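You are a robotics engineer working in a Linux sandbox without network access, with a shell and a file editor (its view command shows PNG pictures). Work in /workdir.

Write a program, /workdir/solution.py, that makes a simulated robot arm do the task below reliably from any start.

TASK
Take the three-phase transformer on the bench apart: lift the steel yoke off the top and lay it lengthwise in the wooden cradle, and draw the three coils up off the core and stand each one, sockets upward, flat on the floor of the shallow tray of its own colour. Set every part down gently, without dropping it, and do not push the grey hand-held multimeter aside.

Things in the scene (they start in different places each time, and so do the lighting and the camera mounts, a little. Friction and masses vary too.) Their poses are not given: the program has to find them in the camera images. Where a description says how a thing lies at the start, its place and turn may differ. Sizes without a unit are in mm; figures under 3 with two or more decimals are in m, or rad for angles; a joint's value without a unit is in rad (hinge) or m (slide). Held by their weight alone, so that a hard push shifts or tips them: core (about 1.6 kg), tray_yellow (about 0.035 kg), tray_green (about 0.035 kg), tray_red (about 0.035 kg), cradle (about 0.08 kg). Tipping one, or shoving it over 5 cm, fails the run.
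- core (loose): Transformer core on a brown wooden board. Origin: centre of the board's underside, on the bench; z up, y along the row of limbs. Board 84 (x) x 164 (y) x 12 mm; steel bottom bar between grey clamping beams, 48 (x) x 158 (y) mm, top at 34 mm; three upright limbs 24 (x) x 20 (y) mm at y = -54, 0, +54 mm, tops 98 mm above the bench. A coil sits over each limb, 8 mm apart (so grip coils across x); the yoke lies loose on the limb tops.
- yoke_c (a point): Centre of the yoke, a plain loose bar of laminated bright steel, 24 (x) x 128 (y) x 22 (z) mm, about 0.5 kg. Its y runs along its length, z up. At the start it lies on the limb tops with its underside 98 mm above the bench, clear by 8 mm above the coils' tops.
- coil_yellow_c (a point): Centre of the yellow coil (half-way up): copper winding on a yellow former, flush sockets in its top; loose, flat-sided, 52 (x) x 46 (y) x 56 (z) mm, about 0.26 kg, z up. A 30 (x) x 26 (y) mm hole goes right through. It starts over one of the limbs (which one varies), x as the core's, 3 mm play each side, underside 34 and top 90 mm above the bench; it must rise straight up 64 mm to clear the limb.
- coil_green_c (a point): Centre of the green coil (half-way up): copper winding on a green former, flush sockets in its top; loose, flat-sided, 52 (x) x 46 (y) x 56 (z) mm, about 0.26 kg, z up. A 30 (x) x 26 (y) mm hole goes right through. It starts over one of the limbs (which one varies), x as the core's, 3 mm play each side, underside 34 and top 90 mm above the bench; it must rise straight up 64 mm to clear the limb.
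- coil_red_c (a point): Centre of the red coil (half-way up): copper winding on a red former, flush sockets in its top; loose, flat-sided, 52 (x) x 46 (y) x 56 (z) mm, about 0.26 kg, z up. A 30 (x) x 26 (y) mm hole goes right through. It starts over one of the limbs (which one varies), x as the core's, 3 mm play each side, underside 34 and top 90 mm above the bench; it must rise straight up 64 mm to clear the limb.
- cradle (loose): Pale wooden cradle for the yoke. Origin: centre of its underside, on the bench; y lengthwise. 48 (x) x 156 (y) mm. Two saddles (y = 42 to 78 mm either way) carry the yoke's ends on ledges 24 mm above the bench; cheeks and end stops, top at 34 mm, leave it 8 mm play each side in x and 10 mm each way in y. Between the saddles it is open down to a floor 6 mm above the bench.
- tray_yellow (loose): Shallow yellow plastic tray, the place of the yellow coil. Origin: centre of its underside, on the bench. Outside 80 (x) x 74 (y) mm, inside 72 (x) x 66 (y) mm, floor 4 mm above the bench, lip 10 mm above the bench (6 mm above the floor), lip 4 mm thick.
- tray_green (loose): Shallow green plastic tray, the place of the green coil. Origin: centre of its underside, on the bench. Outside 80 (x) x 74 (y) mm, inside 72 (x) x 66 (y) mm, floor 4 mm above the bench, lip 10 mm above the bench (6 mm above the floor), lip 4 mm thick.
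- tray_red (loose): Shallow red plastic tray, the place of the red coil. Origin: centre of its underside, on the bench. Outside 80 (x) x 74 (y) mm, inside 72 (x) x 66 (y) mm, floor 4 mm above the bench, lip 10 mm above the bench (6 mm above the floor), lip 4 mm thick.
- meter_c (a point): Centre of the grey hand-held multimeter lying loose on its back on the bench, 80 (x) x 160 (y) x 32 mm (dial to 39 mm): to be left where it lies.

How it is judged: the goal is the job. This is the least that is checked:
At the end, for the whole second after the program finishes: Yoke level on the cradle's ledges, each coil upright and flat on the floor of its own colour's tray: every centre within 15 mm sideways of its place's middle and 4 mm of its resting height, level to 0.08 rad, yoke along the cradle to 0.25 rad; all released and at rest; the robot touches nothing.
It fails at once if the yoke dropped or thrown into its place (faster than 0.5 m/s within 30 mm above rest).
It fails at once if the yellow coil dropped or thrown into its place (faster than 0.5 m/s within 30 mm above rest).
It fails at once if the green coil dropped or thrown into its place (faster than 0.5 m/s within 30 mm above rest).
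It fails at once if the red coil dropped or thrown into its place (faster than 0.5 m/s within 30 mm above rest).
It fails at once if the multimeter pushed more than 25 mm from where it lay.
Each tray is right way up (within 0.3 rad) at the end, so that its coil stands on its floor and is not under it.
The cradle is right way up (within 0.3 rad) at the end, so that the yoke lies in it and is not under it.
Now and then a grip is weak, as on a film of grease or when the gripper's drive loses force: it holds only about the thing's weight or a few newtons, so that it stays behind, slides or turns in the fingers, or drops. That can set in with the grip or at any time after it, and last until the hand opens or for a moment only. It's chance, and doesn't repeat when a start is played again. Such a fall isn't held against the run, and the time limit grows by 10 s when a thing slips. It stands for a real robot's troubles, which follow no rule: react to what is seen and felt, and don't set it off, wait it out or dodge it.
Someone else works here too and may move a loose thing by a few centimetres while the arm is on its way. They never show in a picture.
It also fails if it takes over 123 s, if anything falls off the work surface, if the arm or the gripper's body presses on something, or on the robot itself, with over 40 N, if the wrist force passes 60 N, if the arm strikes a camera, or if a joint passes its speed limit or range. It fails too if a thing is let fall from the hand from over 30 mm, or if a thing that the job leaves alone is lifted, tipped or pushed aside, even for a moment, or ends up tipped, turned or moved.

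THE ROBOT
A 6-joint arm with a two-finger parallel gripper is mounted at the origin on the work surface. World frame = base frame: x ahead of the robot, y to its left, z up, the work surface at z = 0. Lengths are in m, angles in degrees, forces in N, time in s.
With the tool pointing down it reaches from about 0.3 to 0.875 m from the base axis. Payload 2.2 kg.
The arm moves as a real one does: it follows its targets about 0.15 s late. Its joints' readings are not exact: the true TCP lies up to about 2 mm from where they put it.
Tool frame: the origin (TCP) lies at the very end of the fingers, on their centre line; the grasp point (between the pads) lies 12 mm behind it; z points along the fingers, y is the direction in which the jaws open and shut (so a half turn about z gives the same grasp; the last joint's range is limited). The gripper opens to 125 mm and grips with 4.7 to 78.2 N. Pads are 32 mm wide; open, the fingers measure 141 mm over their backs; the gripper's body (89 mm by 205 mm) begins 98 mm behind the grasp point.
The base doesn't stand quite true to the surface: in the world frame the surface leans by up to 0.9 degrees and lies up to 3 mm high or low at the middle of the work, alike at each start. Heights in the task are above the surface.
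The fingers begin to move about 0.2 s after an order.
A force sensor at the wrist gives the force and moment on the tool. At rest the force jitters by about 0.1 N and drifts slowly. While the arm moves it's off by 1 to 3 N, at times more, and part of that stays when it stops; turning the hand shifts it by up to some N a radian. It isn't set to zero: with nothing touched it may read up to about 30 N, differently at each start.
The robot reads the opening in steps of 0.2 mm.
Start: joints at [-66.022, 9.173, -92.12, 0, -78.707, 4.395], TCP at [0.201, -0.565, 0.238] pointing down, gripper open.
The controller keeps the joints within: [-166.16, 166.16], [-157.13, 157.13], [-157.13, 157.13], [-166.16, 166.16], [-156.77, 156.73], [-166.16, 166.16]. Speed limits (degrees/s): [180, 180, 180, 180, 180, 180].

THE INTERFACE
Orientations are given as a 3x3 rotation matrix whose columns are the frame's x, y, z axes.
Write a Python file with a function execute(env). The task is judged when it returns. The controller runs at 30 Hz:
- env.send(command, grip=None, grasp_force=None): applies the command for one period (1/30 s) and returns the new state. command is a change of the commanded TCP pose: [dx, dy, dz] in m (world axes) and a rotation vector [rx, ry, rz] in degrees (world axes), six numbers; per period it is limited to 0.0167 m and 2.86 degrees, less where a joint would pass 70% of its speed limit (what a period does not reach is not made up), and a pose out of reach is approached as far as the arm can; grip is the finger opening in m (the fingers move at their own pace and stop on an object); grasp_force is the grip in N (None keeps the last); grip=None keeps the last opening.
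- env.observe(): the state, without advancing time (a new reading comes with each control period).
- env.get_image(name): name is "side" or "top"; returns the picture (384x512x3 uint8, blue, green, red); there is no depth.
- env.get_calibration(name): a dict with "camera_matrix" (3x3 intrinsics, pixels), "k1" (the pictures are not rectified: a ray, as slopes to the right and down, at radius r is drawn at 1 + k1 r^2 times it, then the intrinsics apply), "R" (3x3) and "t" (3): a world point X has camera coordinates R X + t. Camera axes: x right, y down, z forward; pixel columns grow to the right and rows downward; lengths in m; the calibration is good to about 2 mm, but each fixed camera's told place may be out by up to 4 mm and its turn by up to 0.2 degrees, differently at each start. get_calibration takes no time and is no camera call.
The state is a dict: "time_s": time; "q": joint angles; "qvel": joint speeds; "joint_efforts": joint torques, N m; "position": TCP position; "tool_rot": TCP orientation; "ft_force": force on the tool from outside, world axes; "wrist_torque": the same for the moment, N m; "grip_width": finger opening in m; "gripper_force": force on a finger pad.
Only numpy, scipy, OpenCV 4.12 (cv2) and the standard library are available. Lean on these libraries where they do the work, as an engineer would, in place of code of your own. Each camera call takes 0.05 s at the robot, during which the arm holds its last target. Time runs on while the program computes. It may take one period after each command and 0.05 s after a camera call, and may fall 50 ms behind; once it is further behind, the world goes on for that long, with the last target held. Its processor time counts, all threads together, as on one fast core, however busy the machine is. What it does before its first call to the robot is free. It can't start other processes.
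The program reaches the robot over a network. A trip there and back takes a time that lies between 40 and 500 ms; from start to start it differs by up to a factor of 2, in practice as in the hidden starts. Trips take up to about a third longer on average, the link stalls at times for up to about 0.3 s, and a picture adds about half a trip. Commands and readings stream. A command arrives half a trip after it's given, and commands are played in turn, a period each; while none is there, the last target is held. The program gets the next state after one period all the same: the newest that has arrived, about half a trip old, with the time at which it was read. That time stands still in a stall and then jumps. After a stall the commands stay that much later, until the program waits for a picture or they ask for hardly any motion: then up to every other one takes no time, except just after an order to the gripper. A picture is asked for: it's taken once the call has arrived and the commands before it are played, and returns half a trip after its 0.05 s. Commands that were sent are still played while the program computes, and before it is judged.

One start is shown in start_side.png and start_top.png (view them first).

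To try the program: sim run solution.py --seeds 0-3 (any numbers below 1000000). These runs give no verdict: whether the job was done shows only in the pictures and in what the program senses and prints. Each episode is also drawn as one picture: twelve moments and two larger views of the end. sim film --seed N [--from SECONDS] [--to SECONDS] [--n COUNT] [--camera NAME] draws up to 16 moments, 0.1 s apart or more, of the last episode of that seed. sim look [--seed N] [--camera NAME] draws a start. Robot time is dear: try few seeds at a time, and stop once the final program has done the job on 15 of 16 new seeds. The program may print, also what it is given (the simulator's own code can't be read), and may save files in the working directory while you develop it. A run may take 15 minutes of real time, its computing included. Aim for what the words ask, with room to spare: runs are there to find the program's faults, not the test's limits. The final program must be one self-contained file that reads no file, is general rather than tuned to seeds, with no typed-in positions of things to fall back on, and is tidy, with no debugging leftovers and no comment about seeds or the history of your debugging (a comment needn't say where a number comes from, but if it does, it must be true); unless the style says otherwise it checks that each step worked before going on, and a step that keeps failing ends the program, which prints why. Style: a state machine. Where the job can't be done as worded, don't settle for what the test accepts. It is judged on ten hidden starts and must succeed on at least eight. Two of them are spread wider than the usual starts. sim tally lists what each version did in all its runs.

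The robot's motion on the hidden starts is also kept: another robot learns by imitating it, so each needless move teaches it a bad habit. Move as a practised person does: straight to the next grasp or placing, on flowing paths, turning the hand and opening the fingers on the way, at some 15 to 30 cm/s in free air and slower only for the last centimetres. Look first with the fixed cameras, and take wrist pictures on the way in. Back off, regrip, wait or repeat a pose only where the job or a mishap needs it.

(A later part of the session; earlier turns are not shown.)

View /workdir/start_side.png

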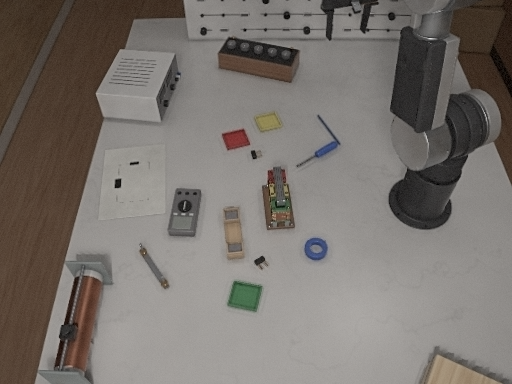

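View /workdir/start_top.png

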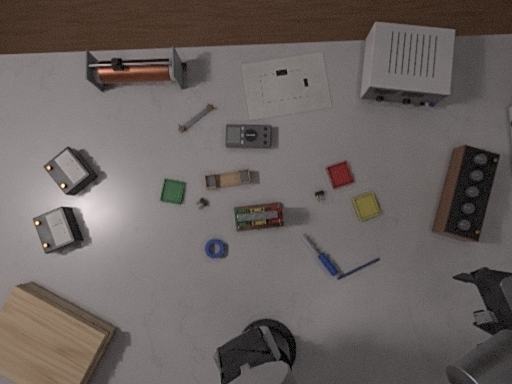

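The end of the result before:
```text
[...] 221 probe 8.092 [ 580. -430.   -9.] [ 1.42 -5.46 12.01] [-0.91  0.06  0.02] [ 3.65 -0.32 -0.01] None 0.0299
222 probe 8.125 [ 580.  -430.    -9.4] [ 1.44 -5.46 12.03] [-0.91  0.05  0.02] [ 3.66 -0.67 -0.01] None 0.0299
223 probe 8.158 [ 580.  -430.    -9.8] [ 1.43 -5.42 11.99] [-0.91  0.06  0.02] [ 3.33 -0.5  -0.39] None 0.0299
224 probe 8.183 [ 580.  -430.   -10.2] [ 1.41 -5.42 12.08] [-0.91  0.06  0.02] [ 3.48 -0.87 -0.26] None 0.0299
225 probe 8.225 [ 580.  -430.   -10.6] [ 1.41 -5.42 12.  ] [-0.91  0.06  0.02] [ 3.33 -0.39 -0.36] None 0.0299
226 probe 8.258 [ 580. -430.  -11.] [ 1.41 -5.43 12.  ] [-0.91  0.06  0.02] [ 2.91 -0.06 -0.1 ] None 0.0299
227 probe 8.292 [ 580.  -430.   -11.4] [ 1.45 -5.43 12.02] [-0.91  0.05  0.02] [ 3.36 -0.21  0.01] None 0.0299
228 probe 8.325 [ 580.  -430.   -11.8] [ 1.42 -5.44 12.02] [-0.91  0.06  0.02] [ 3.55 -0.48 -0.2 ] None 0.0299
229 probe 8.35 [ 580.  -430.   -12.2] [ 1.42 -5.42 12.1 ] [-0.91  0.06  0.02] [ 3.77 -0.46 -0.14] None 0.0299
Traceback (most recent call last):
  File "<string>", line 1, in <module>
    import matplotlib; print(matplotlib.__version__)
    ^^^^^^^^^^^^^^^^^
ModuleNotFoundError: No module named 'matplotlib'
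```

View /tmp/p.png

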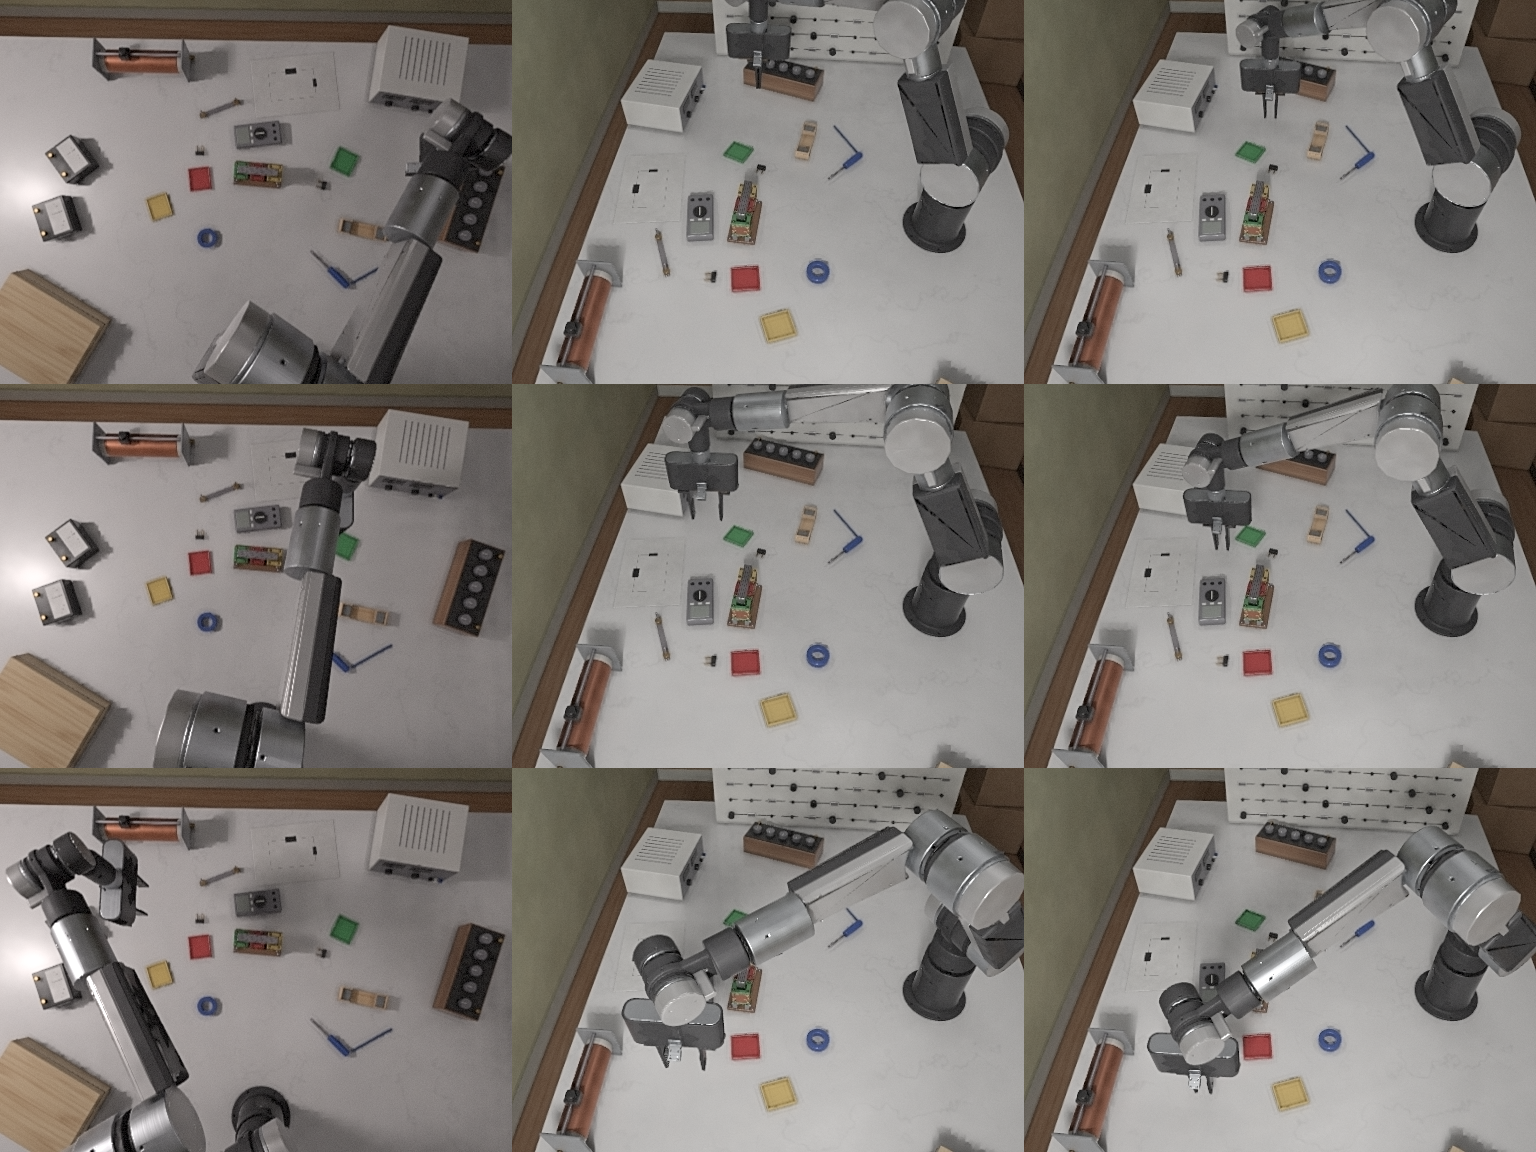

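```bash
cd /workdir; cat > /tmp/k.py <<'E'
import pickle,numpy as np,cv2
from scipy.spatial.transform import Rotation as Ro
from scipy.optimize import least_squares
np.set_printoptions(precision=4,suppress=True,linewidth=200)
log,ims,cal=pickle.load(open('data/probe.pkl','rb'))
S=[l[2] for l in log[::10]]
Q=np.array([s['q'] for s in S]);print(Q.min(0),Q.max(0))
import itertools
def rots(q,sg):
    R=np.eye(3);out=[]
    for a,x,g in zip('zyyzyz',q,sg): R=R@Ro.from_euler(a,g*x,degrees=True).as_matrix();out.append(R)
    return out
for s4,s6 in itertools.product((1,-1),(1,-1)):
    sg=(1,1,-1,s4,-1,s6)
    E=np.array([rots(s['q'],sg)[-1].T@s['tool_rot'] for s in S]);print(s4,s6,E.std(0).max(),E.mean(0).ravel())
    A=[];b=[]
    for s in S:
        R=rots(s['q'],sg);A.append(np.c_[[0,0,1],R[0][:,0],R[0][:,1],R[1][:,2],R[1][:,0],R[2][:,2],R[2][:,0],R[4][:,2],R[4][:,0]]);b.append(s['position'])
    A=np.vstack(A);b=np.hstack(b);x=np.linalg.lstsq(A,b,rcond=None)[0];print(x,np.abs(A@x-b).max())
P=[]
for i,l in enumerate(log[:-1]):
    if l[3]=='probe' and log[i+1][3]!='probe':
        for j in range(i-4,i+8): s=log[j][2];print(s['time_s'],log[j][0][2]*1e3,s['position'][2]*1e3,s['ft_force'],s['wrist_torque'])
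        P.append(log[i][2]['position'])
P=np.array(P);x=np.linalg.lstsq(np.c_[np.ones(5),P[:,:2]],P[:,2],rcond=None)[0];print(x,(np.c_[np.ones(5),P[:,:2]]@x-P[:,2])*1e3)
for i,l in enumerate(log[:-1]):
    if l[3]=='hold' and log[i+1][3]!='hold': print((l[2]['position']-l[0])*1e3,l[2]['ft_force'],l[2]['q'])
E
python3 /tmp/k.py
```

```text
[ -66.0239  -29.7634 -142.5837   -1.1538  -80.5993    4.3943] [ 58.8761  46.2477 -61.3658   0.1347 -51.9335 149.1826]
1 1 2.3737566748887e-16 [-1. -0.  0.  0. -1.  0.  0.  0.  1.]
[ 0.3471 -0.0145 -0.0459  0.404  -0.      0.5438 -0.0008  0.401  -0.0151] 0.000757661009424121
1 -1 0.7005212002163195 [ 0.4238 -0.1237  0.      0.1237  0.4238 -0.      0.      0.      1.    ]
[ 0.3471 -0.0145 -0.0459  0.404  -0.      0.5438 -0.0008  0.401  -0.0151] 0.000757661009424121
-1 1 0.010760681935677028 [-0.9996 -0.0111 -0.0224  0.0111 -0.9999  0.0021 -0.0224  0.0018  0.9996]
[ 0.1822 -0.0766 -0.0535  0.4047 -0.      0.5439  0.0004  0.2352 -0.0768] 0.007198654718522324
-1 -1 0.7024647211861755 [ 0.4242 -0.1172  0.0224  0.1172  0.4246  0.0018 -0.0224  0.0018  0.9996]
[ 0.1822 -0.0766 -0.0535  0.4047 -0.      0.5439  0.0004  0.2352 -0.0768] 0.007198654718522324
8.35 -12.200000000000015 -0.09926852144822272 [ 3.7732 -0.4594 -0.1396] [ 0.0571 -0.022   0.0294]
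8.3917 -12.600000000000014 -0.602831079924435 [ 3.2977 -0.8594  0.111 ] [ 0.0536 -0.0168  0.0268]
8.4167 -13.000000000000012 -0.8991439440247748 [ 3.4712 -0.6733 -0.4035] [ 0.0487 -0.0251  0.0327]
8.4583 -13.400000000000013 -1.3941963628402096 [ 3.4717 -0.4369 -0.1249] [ 0.0582 -0.0197  0.015 ]
8.4833 -13.800000000000011 -1.633409260613861 [3.7993 0.0272 5.1259] [ 0.2252 -0.0216  0.0166]
8.525 -13.800000000000011 -1.52738528133348 [ 4.0371 -0.5185  1.6087] [0.2078 0.1556 0.0259]
8.5583 -13.800000000000011 -1.5922922754703794 [2.75   1.0729 5.9376] [ 0.383   0.2976 -0.0024]
8.5917 -13.800000000000011 -1.6509390804356656 [2.4821 1.2566 8.1788] [0.4666 0.3372 0.0063]
8.625 -13.800000000000011 -1.6299431033950338 [1.9948 1.6253 8.2834] [ 0.6156  0.5807 -0.0063]
8.6583 -13.800000000000011 -1.6700836859188384 [ 1.7016  2.0013 10.2634] [ 0.703   0.6772 -0.008 ]
8.6917 -13.800000000000011 -1.6929335589620214 [ 1.7401  2.2197 12.8503] [ 0.7952  0.7033 -0.0103]
8.725 -13.269108119901997 -1.6993542069356684 [ 1.7795  2.3035 13.5846] [ 0.8516  0.732  -0.0111]
16.5583 -11.400000000000016 -0.07002449505743441 [ 3.4493 -0.4289 -0.2713] [ 0.0479 -0.028   0.0278]
16.5917 -11.800000000000015 -0.5086584480698385 [ 3.3643 -0.1623 -0.1371] [ 0.0649 -0.0369  0.0331]
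16.625 -12.200000000000015 -0.6671791973824788 [3.0821 0.2518 4.4099] [0.2466 0.1576 0.0299]
16.6583 -12.600000000000014 -0.5947482509298906 [ 3.6694 -0.3572  1.7437] [0.1571 0.1653 0.0352]
16.6833 -13.000000000000012 -0.6899731217050141 [ 3.1716 -0.0445  6.5773] [0.4044 0.3618 0.0261]
16.725 -13.000000000000012 -0.7168246926994963 [2.0009 0.5202 7.6497] [0.3744 0.4384 0.0127]
16.7583 -13.000000000000012 -0.7195242070226413 [1.6288 0.7727 8.077 ] [0.4564 0.7103 0.0268]
16.7917 -13.000000000000012 -0.7396663882516582 [1.0474 1.1268 9.6372] [0.5213 0.8071 0.0204]
16.825 -13.000000000000012 -0.793047283806093 [ 0.9038  1.2402 11.8671] [0.5966 0.8824 0.0188]
16.8583 -13.000000000000012 -0.7982196773227719 [ 0.6001  1.4233 13.2725] [0.6434 0.907  0.0172]
16.8917 -13.000000000000012 -0.7483308992265718 [ 0.2774  1.5808 13.0815] [0.643  0.9494 0.0022]
16.925 -12.471551810949629 -0.7636944556249602 [ 0.3636  1.7042 12.8058] [0.6616 0.9886 0.0101]
25.4 -8.600000000000021 2.7144267025389253 [ 3.6621 -0.0192 -0.1515] [ 0.0636 -0.0323  0.0375]
25.4333 -9.00000000000002 2.336477936076482 [ 3.5683 -0.156   0.1147] [ 0.0393 -0.0325  0.037 ]
25.4667 -9.40000000000002 1.9449301736853102 [ 3.8049 -0.1735  0.1226] [ 0.0616 -0.0229  0.0402]
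25.5 -9.800000000000018 1.5420597511097076 [ 3.4619 -0.5132 -0.3227] [ 0.0626 -0.0401  0.0342]
25.525 -10.200000000000019 1.3717038095434984 [3.3108 0.1216 6.6026] [0.2687 0.1965 0.0184]
25.5583 -10.200000000000019 1.3740149128398764 [2.0725 0.2102 6.6959] [0.2029 0.4984 0.0393]
25.6 -10.200000000000019 1.3038680726448846 [ 0.6072  0.4694 12.5335] [0.3756 0.8938 0.0452]
25.625 -10.200000000000019 1.3024130050170255 [-0.0432  0.5034 15.0729] [0.4172 1.1444 0.0476]
25.6667 -10.200000000000019 1.2947398504219876 [-0.7388  0.9994 18.9245] [0.5771 1.3875 0.0425]
25.7 -10.200000000000019 1.2786657787833415 [-1.5671  1.2439 21.7677] [0.6495 1.5084 0.0412]
25.7333 -10.200000000000019 1.2522455497751777 [-2.0959  1.477  23.8373] [0.7263 1.5989 0.0454]
25.7667 -9.645274074074093 1.249179978137704 [-1.8922  1.6557 25.3046] [0.7646 1.6397 0.0263]
34.7 -7.800000000000021 3.615443494311643 [ 3.7392 -0.3002 -0.1959] [ 0.0594 -0.0166  0.0347]
34.7417 -8.200000000000022 3.129903901603743 [ 3.6686 -0.3096  1.4705] [0.1034 0.0299 0.0255]
34.775 -8.600000000000021 3.223073270408815 [ 2.7792 -0.8628  1.0255] [-0.0346  0.1772  0.0463]
34.8083 -9.00000000000002 3.0806370197442865 [ 2.4531 -0.6818  4.0165] [0.0593 0.1201 0.0365]
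34.8333 -9.40000000000002 3.0878150500221953 [ 2.5079 -0.5521  5.2062] [-0.0502  0.4545  0.0393]
34.875 -9.40000000000002 3.0845024247734796 [ 1.8647 -0.9454  7.6764] [0.004  0.5358 0.065 ]
34.9083 -9.40000000000002 3.0622862275218496 [ 1.362  -1.0259 10.0403] [-0.0483  0.7061  0.0613]
34.9333 -9.40000000000002 3.0649660970901316 [ 1.1936 -1.3634  8.7538] [-0.1646  0.7668  0.069 ]
34.975 -9.40000000000002 3.0669565832969568 [ 0.7177 -1.329  10.5986] [-0.1817  0.9157  0.0642]
35.0083 -9.40000000000002 3.0635403548955384 [ 0.5563 -1.3935 11.0876] [-0.1714  0.9525  0.0706]
35.0417 -9.40000000000002 3.029918914032877 [ 0.2993 -1.4338 12.209 ] [-0.1678  1.0032  0.0695]
35.0667 -8.847881481481501 3.044110276975079 [ 0.2142 -1.5451 12.7676] [-0.1643  1.0116  0.0736]
43.0333 -5.80000000000002 5.923196151874411 [ 3.2075 -0.4732 -0.3376] [ 0.0524 -0.029   0.0306]
43.075 -6.200000000000021 5.442560360497511 [ 3.2053 -0.1256 -0.3716] [ 0.0677 -0.034   0.0436]
43.1 -6.600000000000021 5.115618167559628 [ 3.65   -0.1703 -0.5278] [ 0.0577 -0.0325  0.0417]
43.1417 -7.000000000000021 4.643119577139442 [ 3.8757 -0.1963  0.503 ] [ 0.0756 -0.0138  0.037 ]
43.1667 -7.400000000000021 4.544189723384724 [ 3.0175 -0.8044  5.7259] [-0.0164  0.2856  0.046 ]
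43.2083 -7.400000000000021 4.470433342883107 [ 2.6954 -1.0895 11.0759] [-0.0901  0.4737  0.073 ]
43.2417 -7.400000000000021 4.5028500816862245 [ 2.1088 -2.1098  9.0381] [-0.3908  0.6668  0.1   ]
43.275 -7.400000000000021 4.504152508072777 [ 1.2996 -2.6616 11.1598] [-0.5313  0.7809  0.0742]
43.3083 -7.400000000000021 4.424790385282285 [ 0.4045 -2.89   15.7173] [-0.5681  0.9849  0.097 ]
43.3417 -7.400000000000021 4.451405117874967 [-0.2109 -3.3328 19.9465] [-0.5353  1.1557  0.0841]
43.3667 -7.400000000000021 4.4084408392742125 [-0.4909 -3.3539 21.0407] [-0.5578  1.1947  0.085 ]
43.4083 -6.8544000000000205 4.413648875239403 [-0.6869 -3.7592 22.5457] [-0.593   1.2686  0.0795]
[ 0.0026 -0.0027  0.0065] [-0.1945  0.0944  0.2613  0.0178 -0.179 ]
[-0.1175  0.1352 -0.2051] [ 3.3437 -0.0433 -0.2609] [-66.022    9.5342 -92.7036   0.1328 -78.6956   4.3962]
[ 0.8262 -5.9749  9.313 ] [ 3.2329 -0.4076 -0.3563] [-32.8265  28.549  -75.5637  -0.8351 -75.4343  57.391 ]
[ 2.0321 -5.9781 10.2194] [ 3.5871 -0.3475 -0.1848] [-32.7714  35.2961 -81.0624  -0.9139 -63.1106  57.6073]
[ 1.6282 -5.5452 12.1071] [ 1.7401  2.2197 12.8503] [-32.7627  37.7939 -81.7111  -0.9346 -60.0798  57.6788]
[ 0.9376 -6.3569  8.9854] [ 3.46   -0.5121 -0.5444] [-10.4672  31.5636 -71.4449  -0.9479 -76.9019  79.7487]
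[ 2.1604 -5.6609 10.2194] [ 3.2529 -0.7935  0.1701] [-10.4021  37.9986 -77.0427  -1.0109 -64.7653  80.0041]
[ 1.6528 -5.5436 12.2517] [ 0.2774  1.5808 13.0815] [-10.3902  40.3575 -77.6815  -1.0586 -61.8816  80.0669]
[ 2.011  -5.6091  9.5229] [ 3.5028 -0.3026 -0.1251] [   8.0556  -29.7631 -133.4102   -0.9194  -76.4522   98.2691]
[ 2.0589 -5.3135  9.7083] [ 3.2754 -0.0456 -0.1194] [   8.0984  -18.6313 -141.4924   -1.0562  -57.2559   98.6508]
[ 1.5012 -5.5059 11.4522] [-2.0959  1.477  23.8373] [   8.1061  -14.009  -142.394    -1.1573  -51.947    98.7654]
[ 0.6543 -5.5608  6.9945] [ 3.2824 -0.7178 -0.5942] [ 32.1821  38.6834 -61.4147  -0.7374 -80.586  122.2685]
[ 1.7325 -5.1445  9.952 ] [ 3.5229 -0.7573 -0.4752] [ 32.1767  44.3087 -67.3848  -0.8037 -68.7917 122.4352]
[ 1.6967 -5.4512 12.4299] [ 0.2993 -1.4338 12.209 ] [ 32.161   46.2481 -67.9845  -0.8223 -66.3166 122.4536]
[ 1.9763 -5.5962  9.0275] [ 3.7828 -0.4877 -0.32  ] [  58.8094   -0.762  -110.2613   -0.4523  -71.3169  148.975 ]
[ 1.676  -4.5483 10.0248] [ 3.4349 -0.173  -0.027 ] [  58.8716    8.6497 -116.2037   -0.4732  -55.8415  149.1353]
[ 1.431  -5.4113 11.8084] [-0.4909 -3.3539 21.0407] [  58.8788   11.6087 -116.7879   -0.5486  -52.5041  149.1435]
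```

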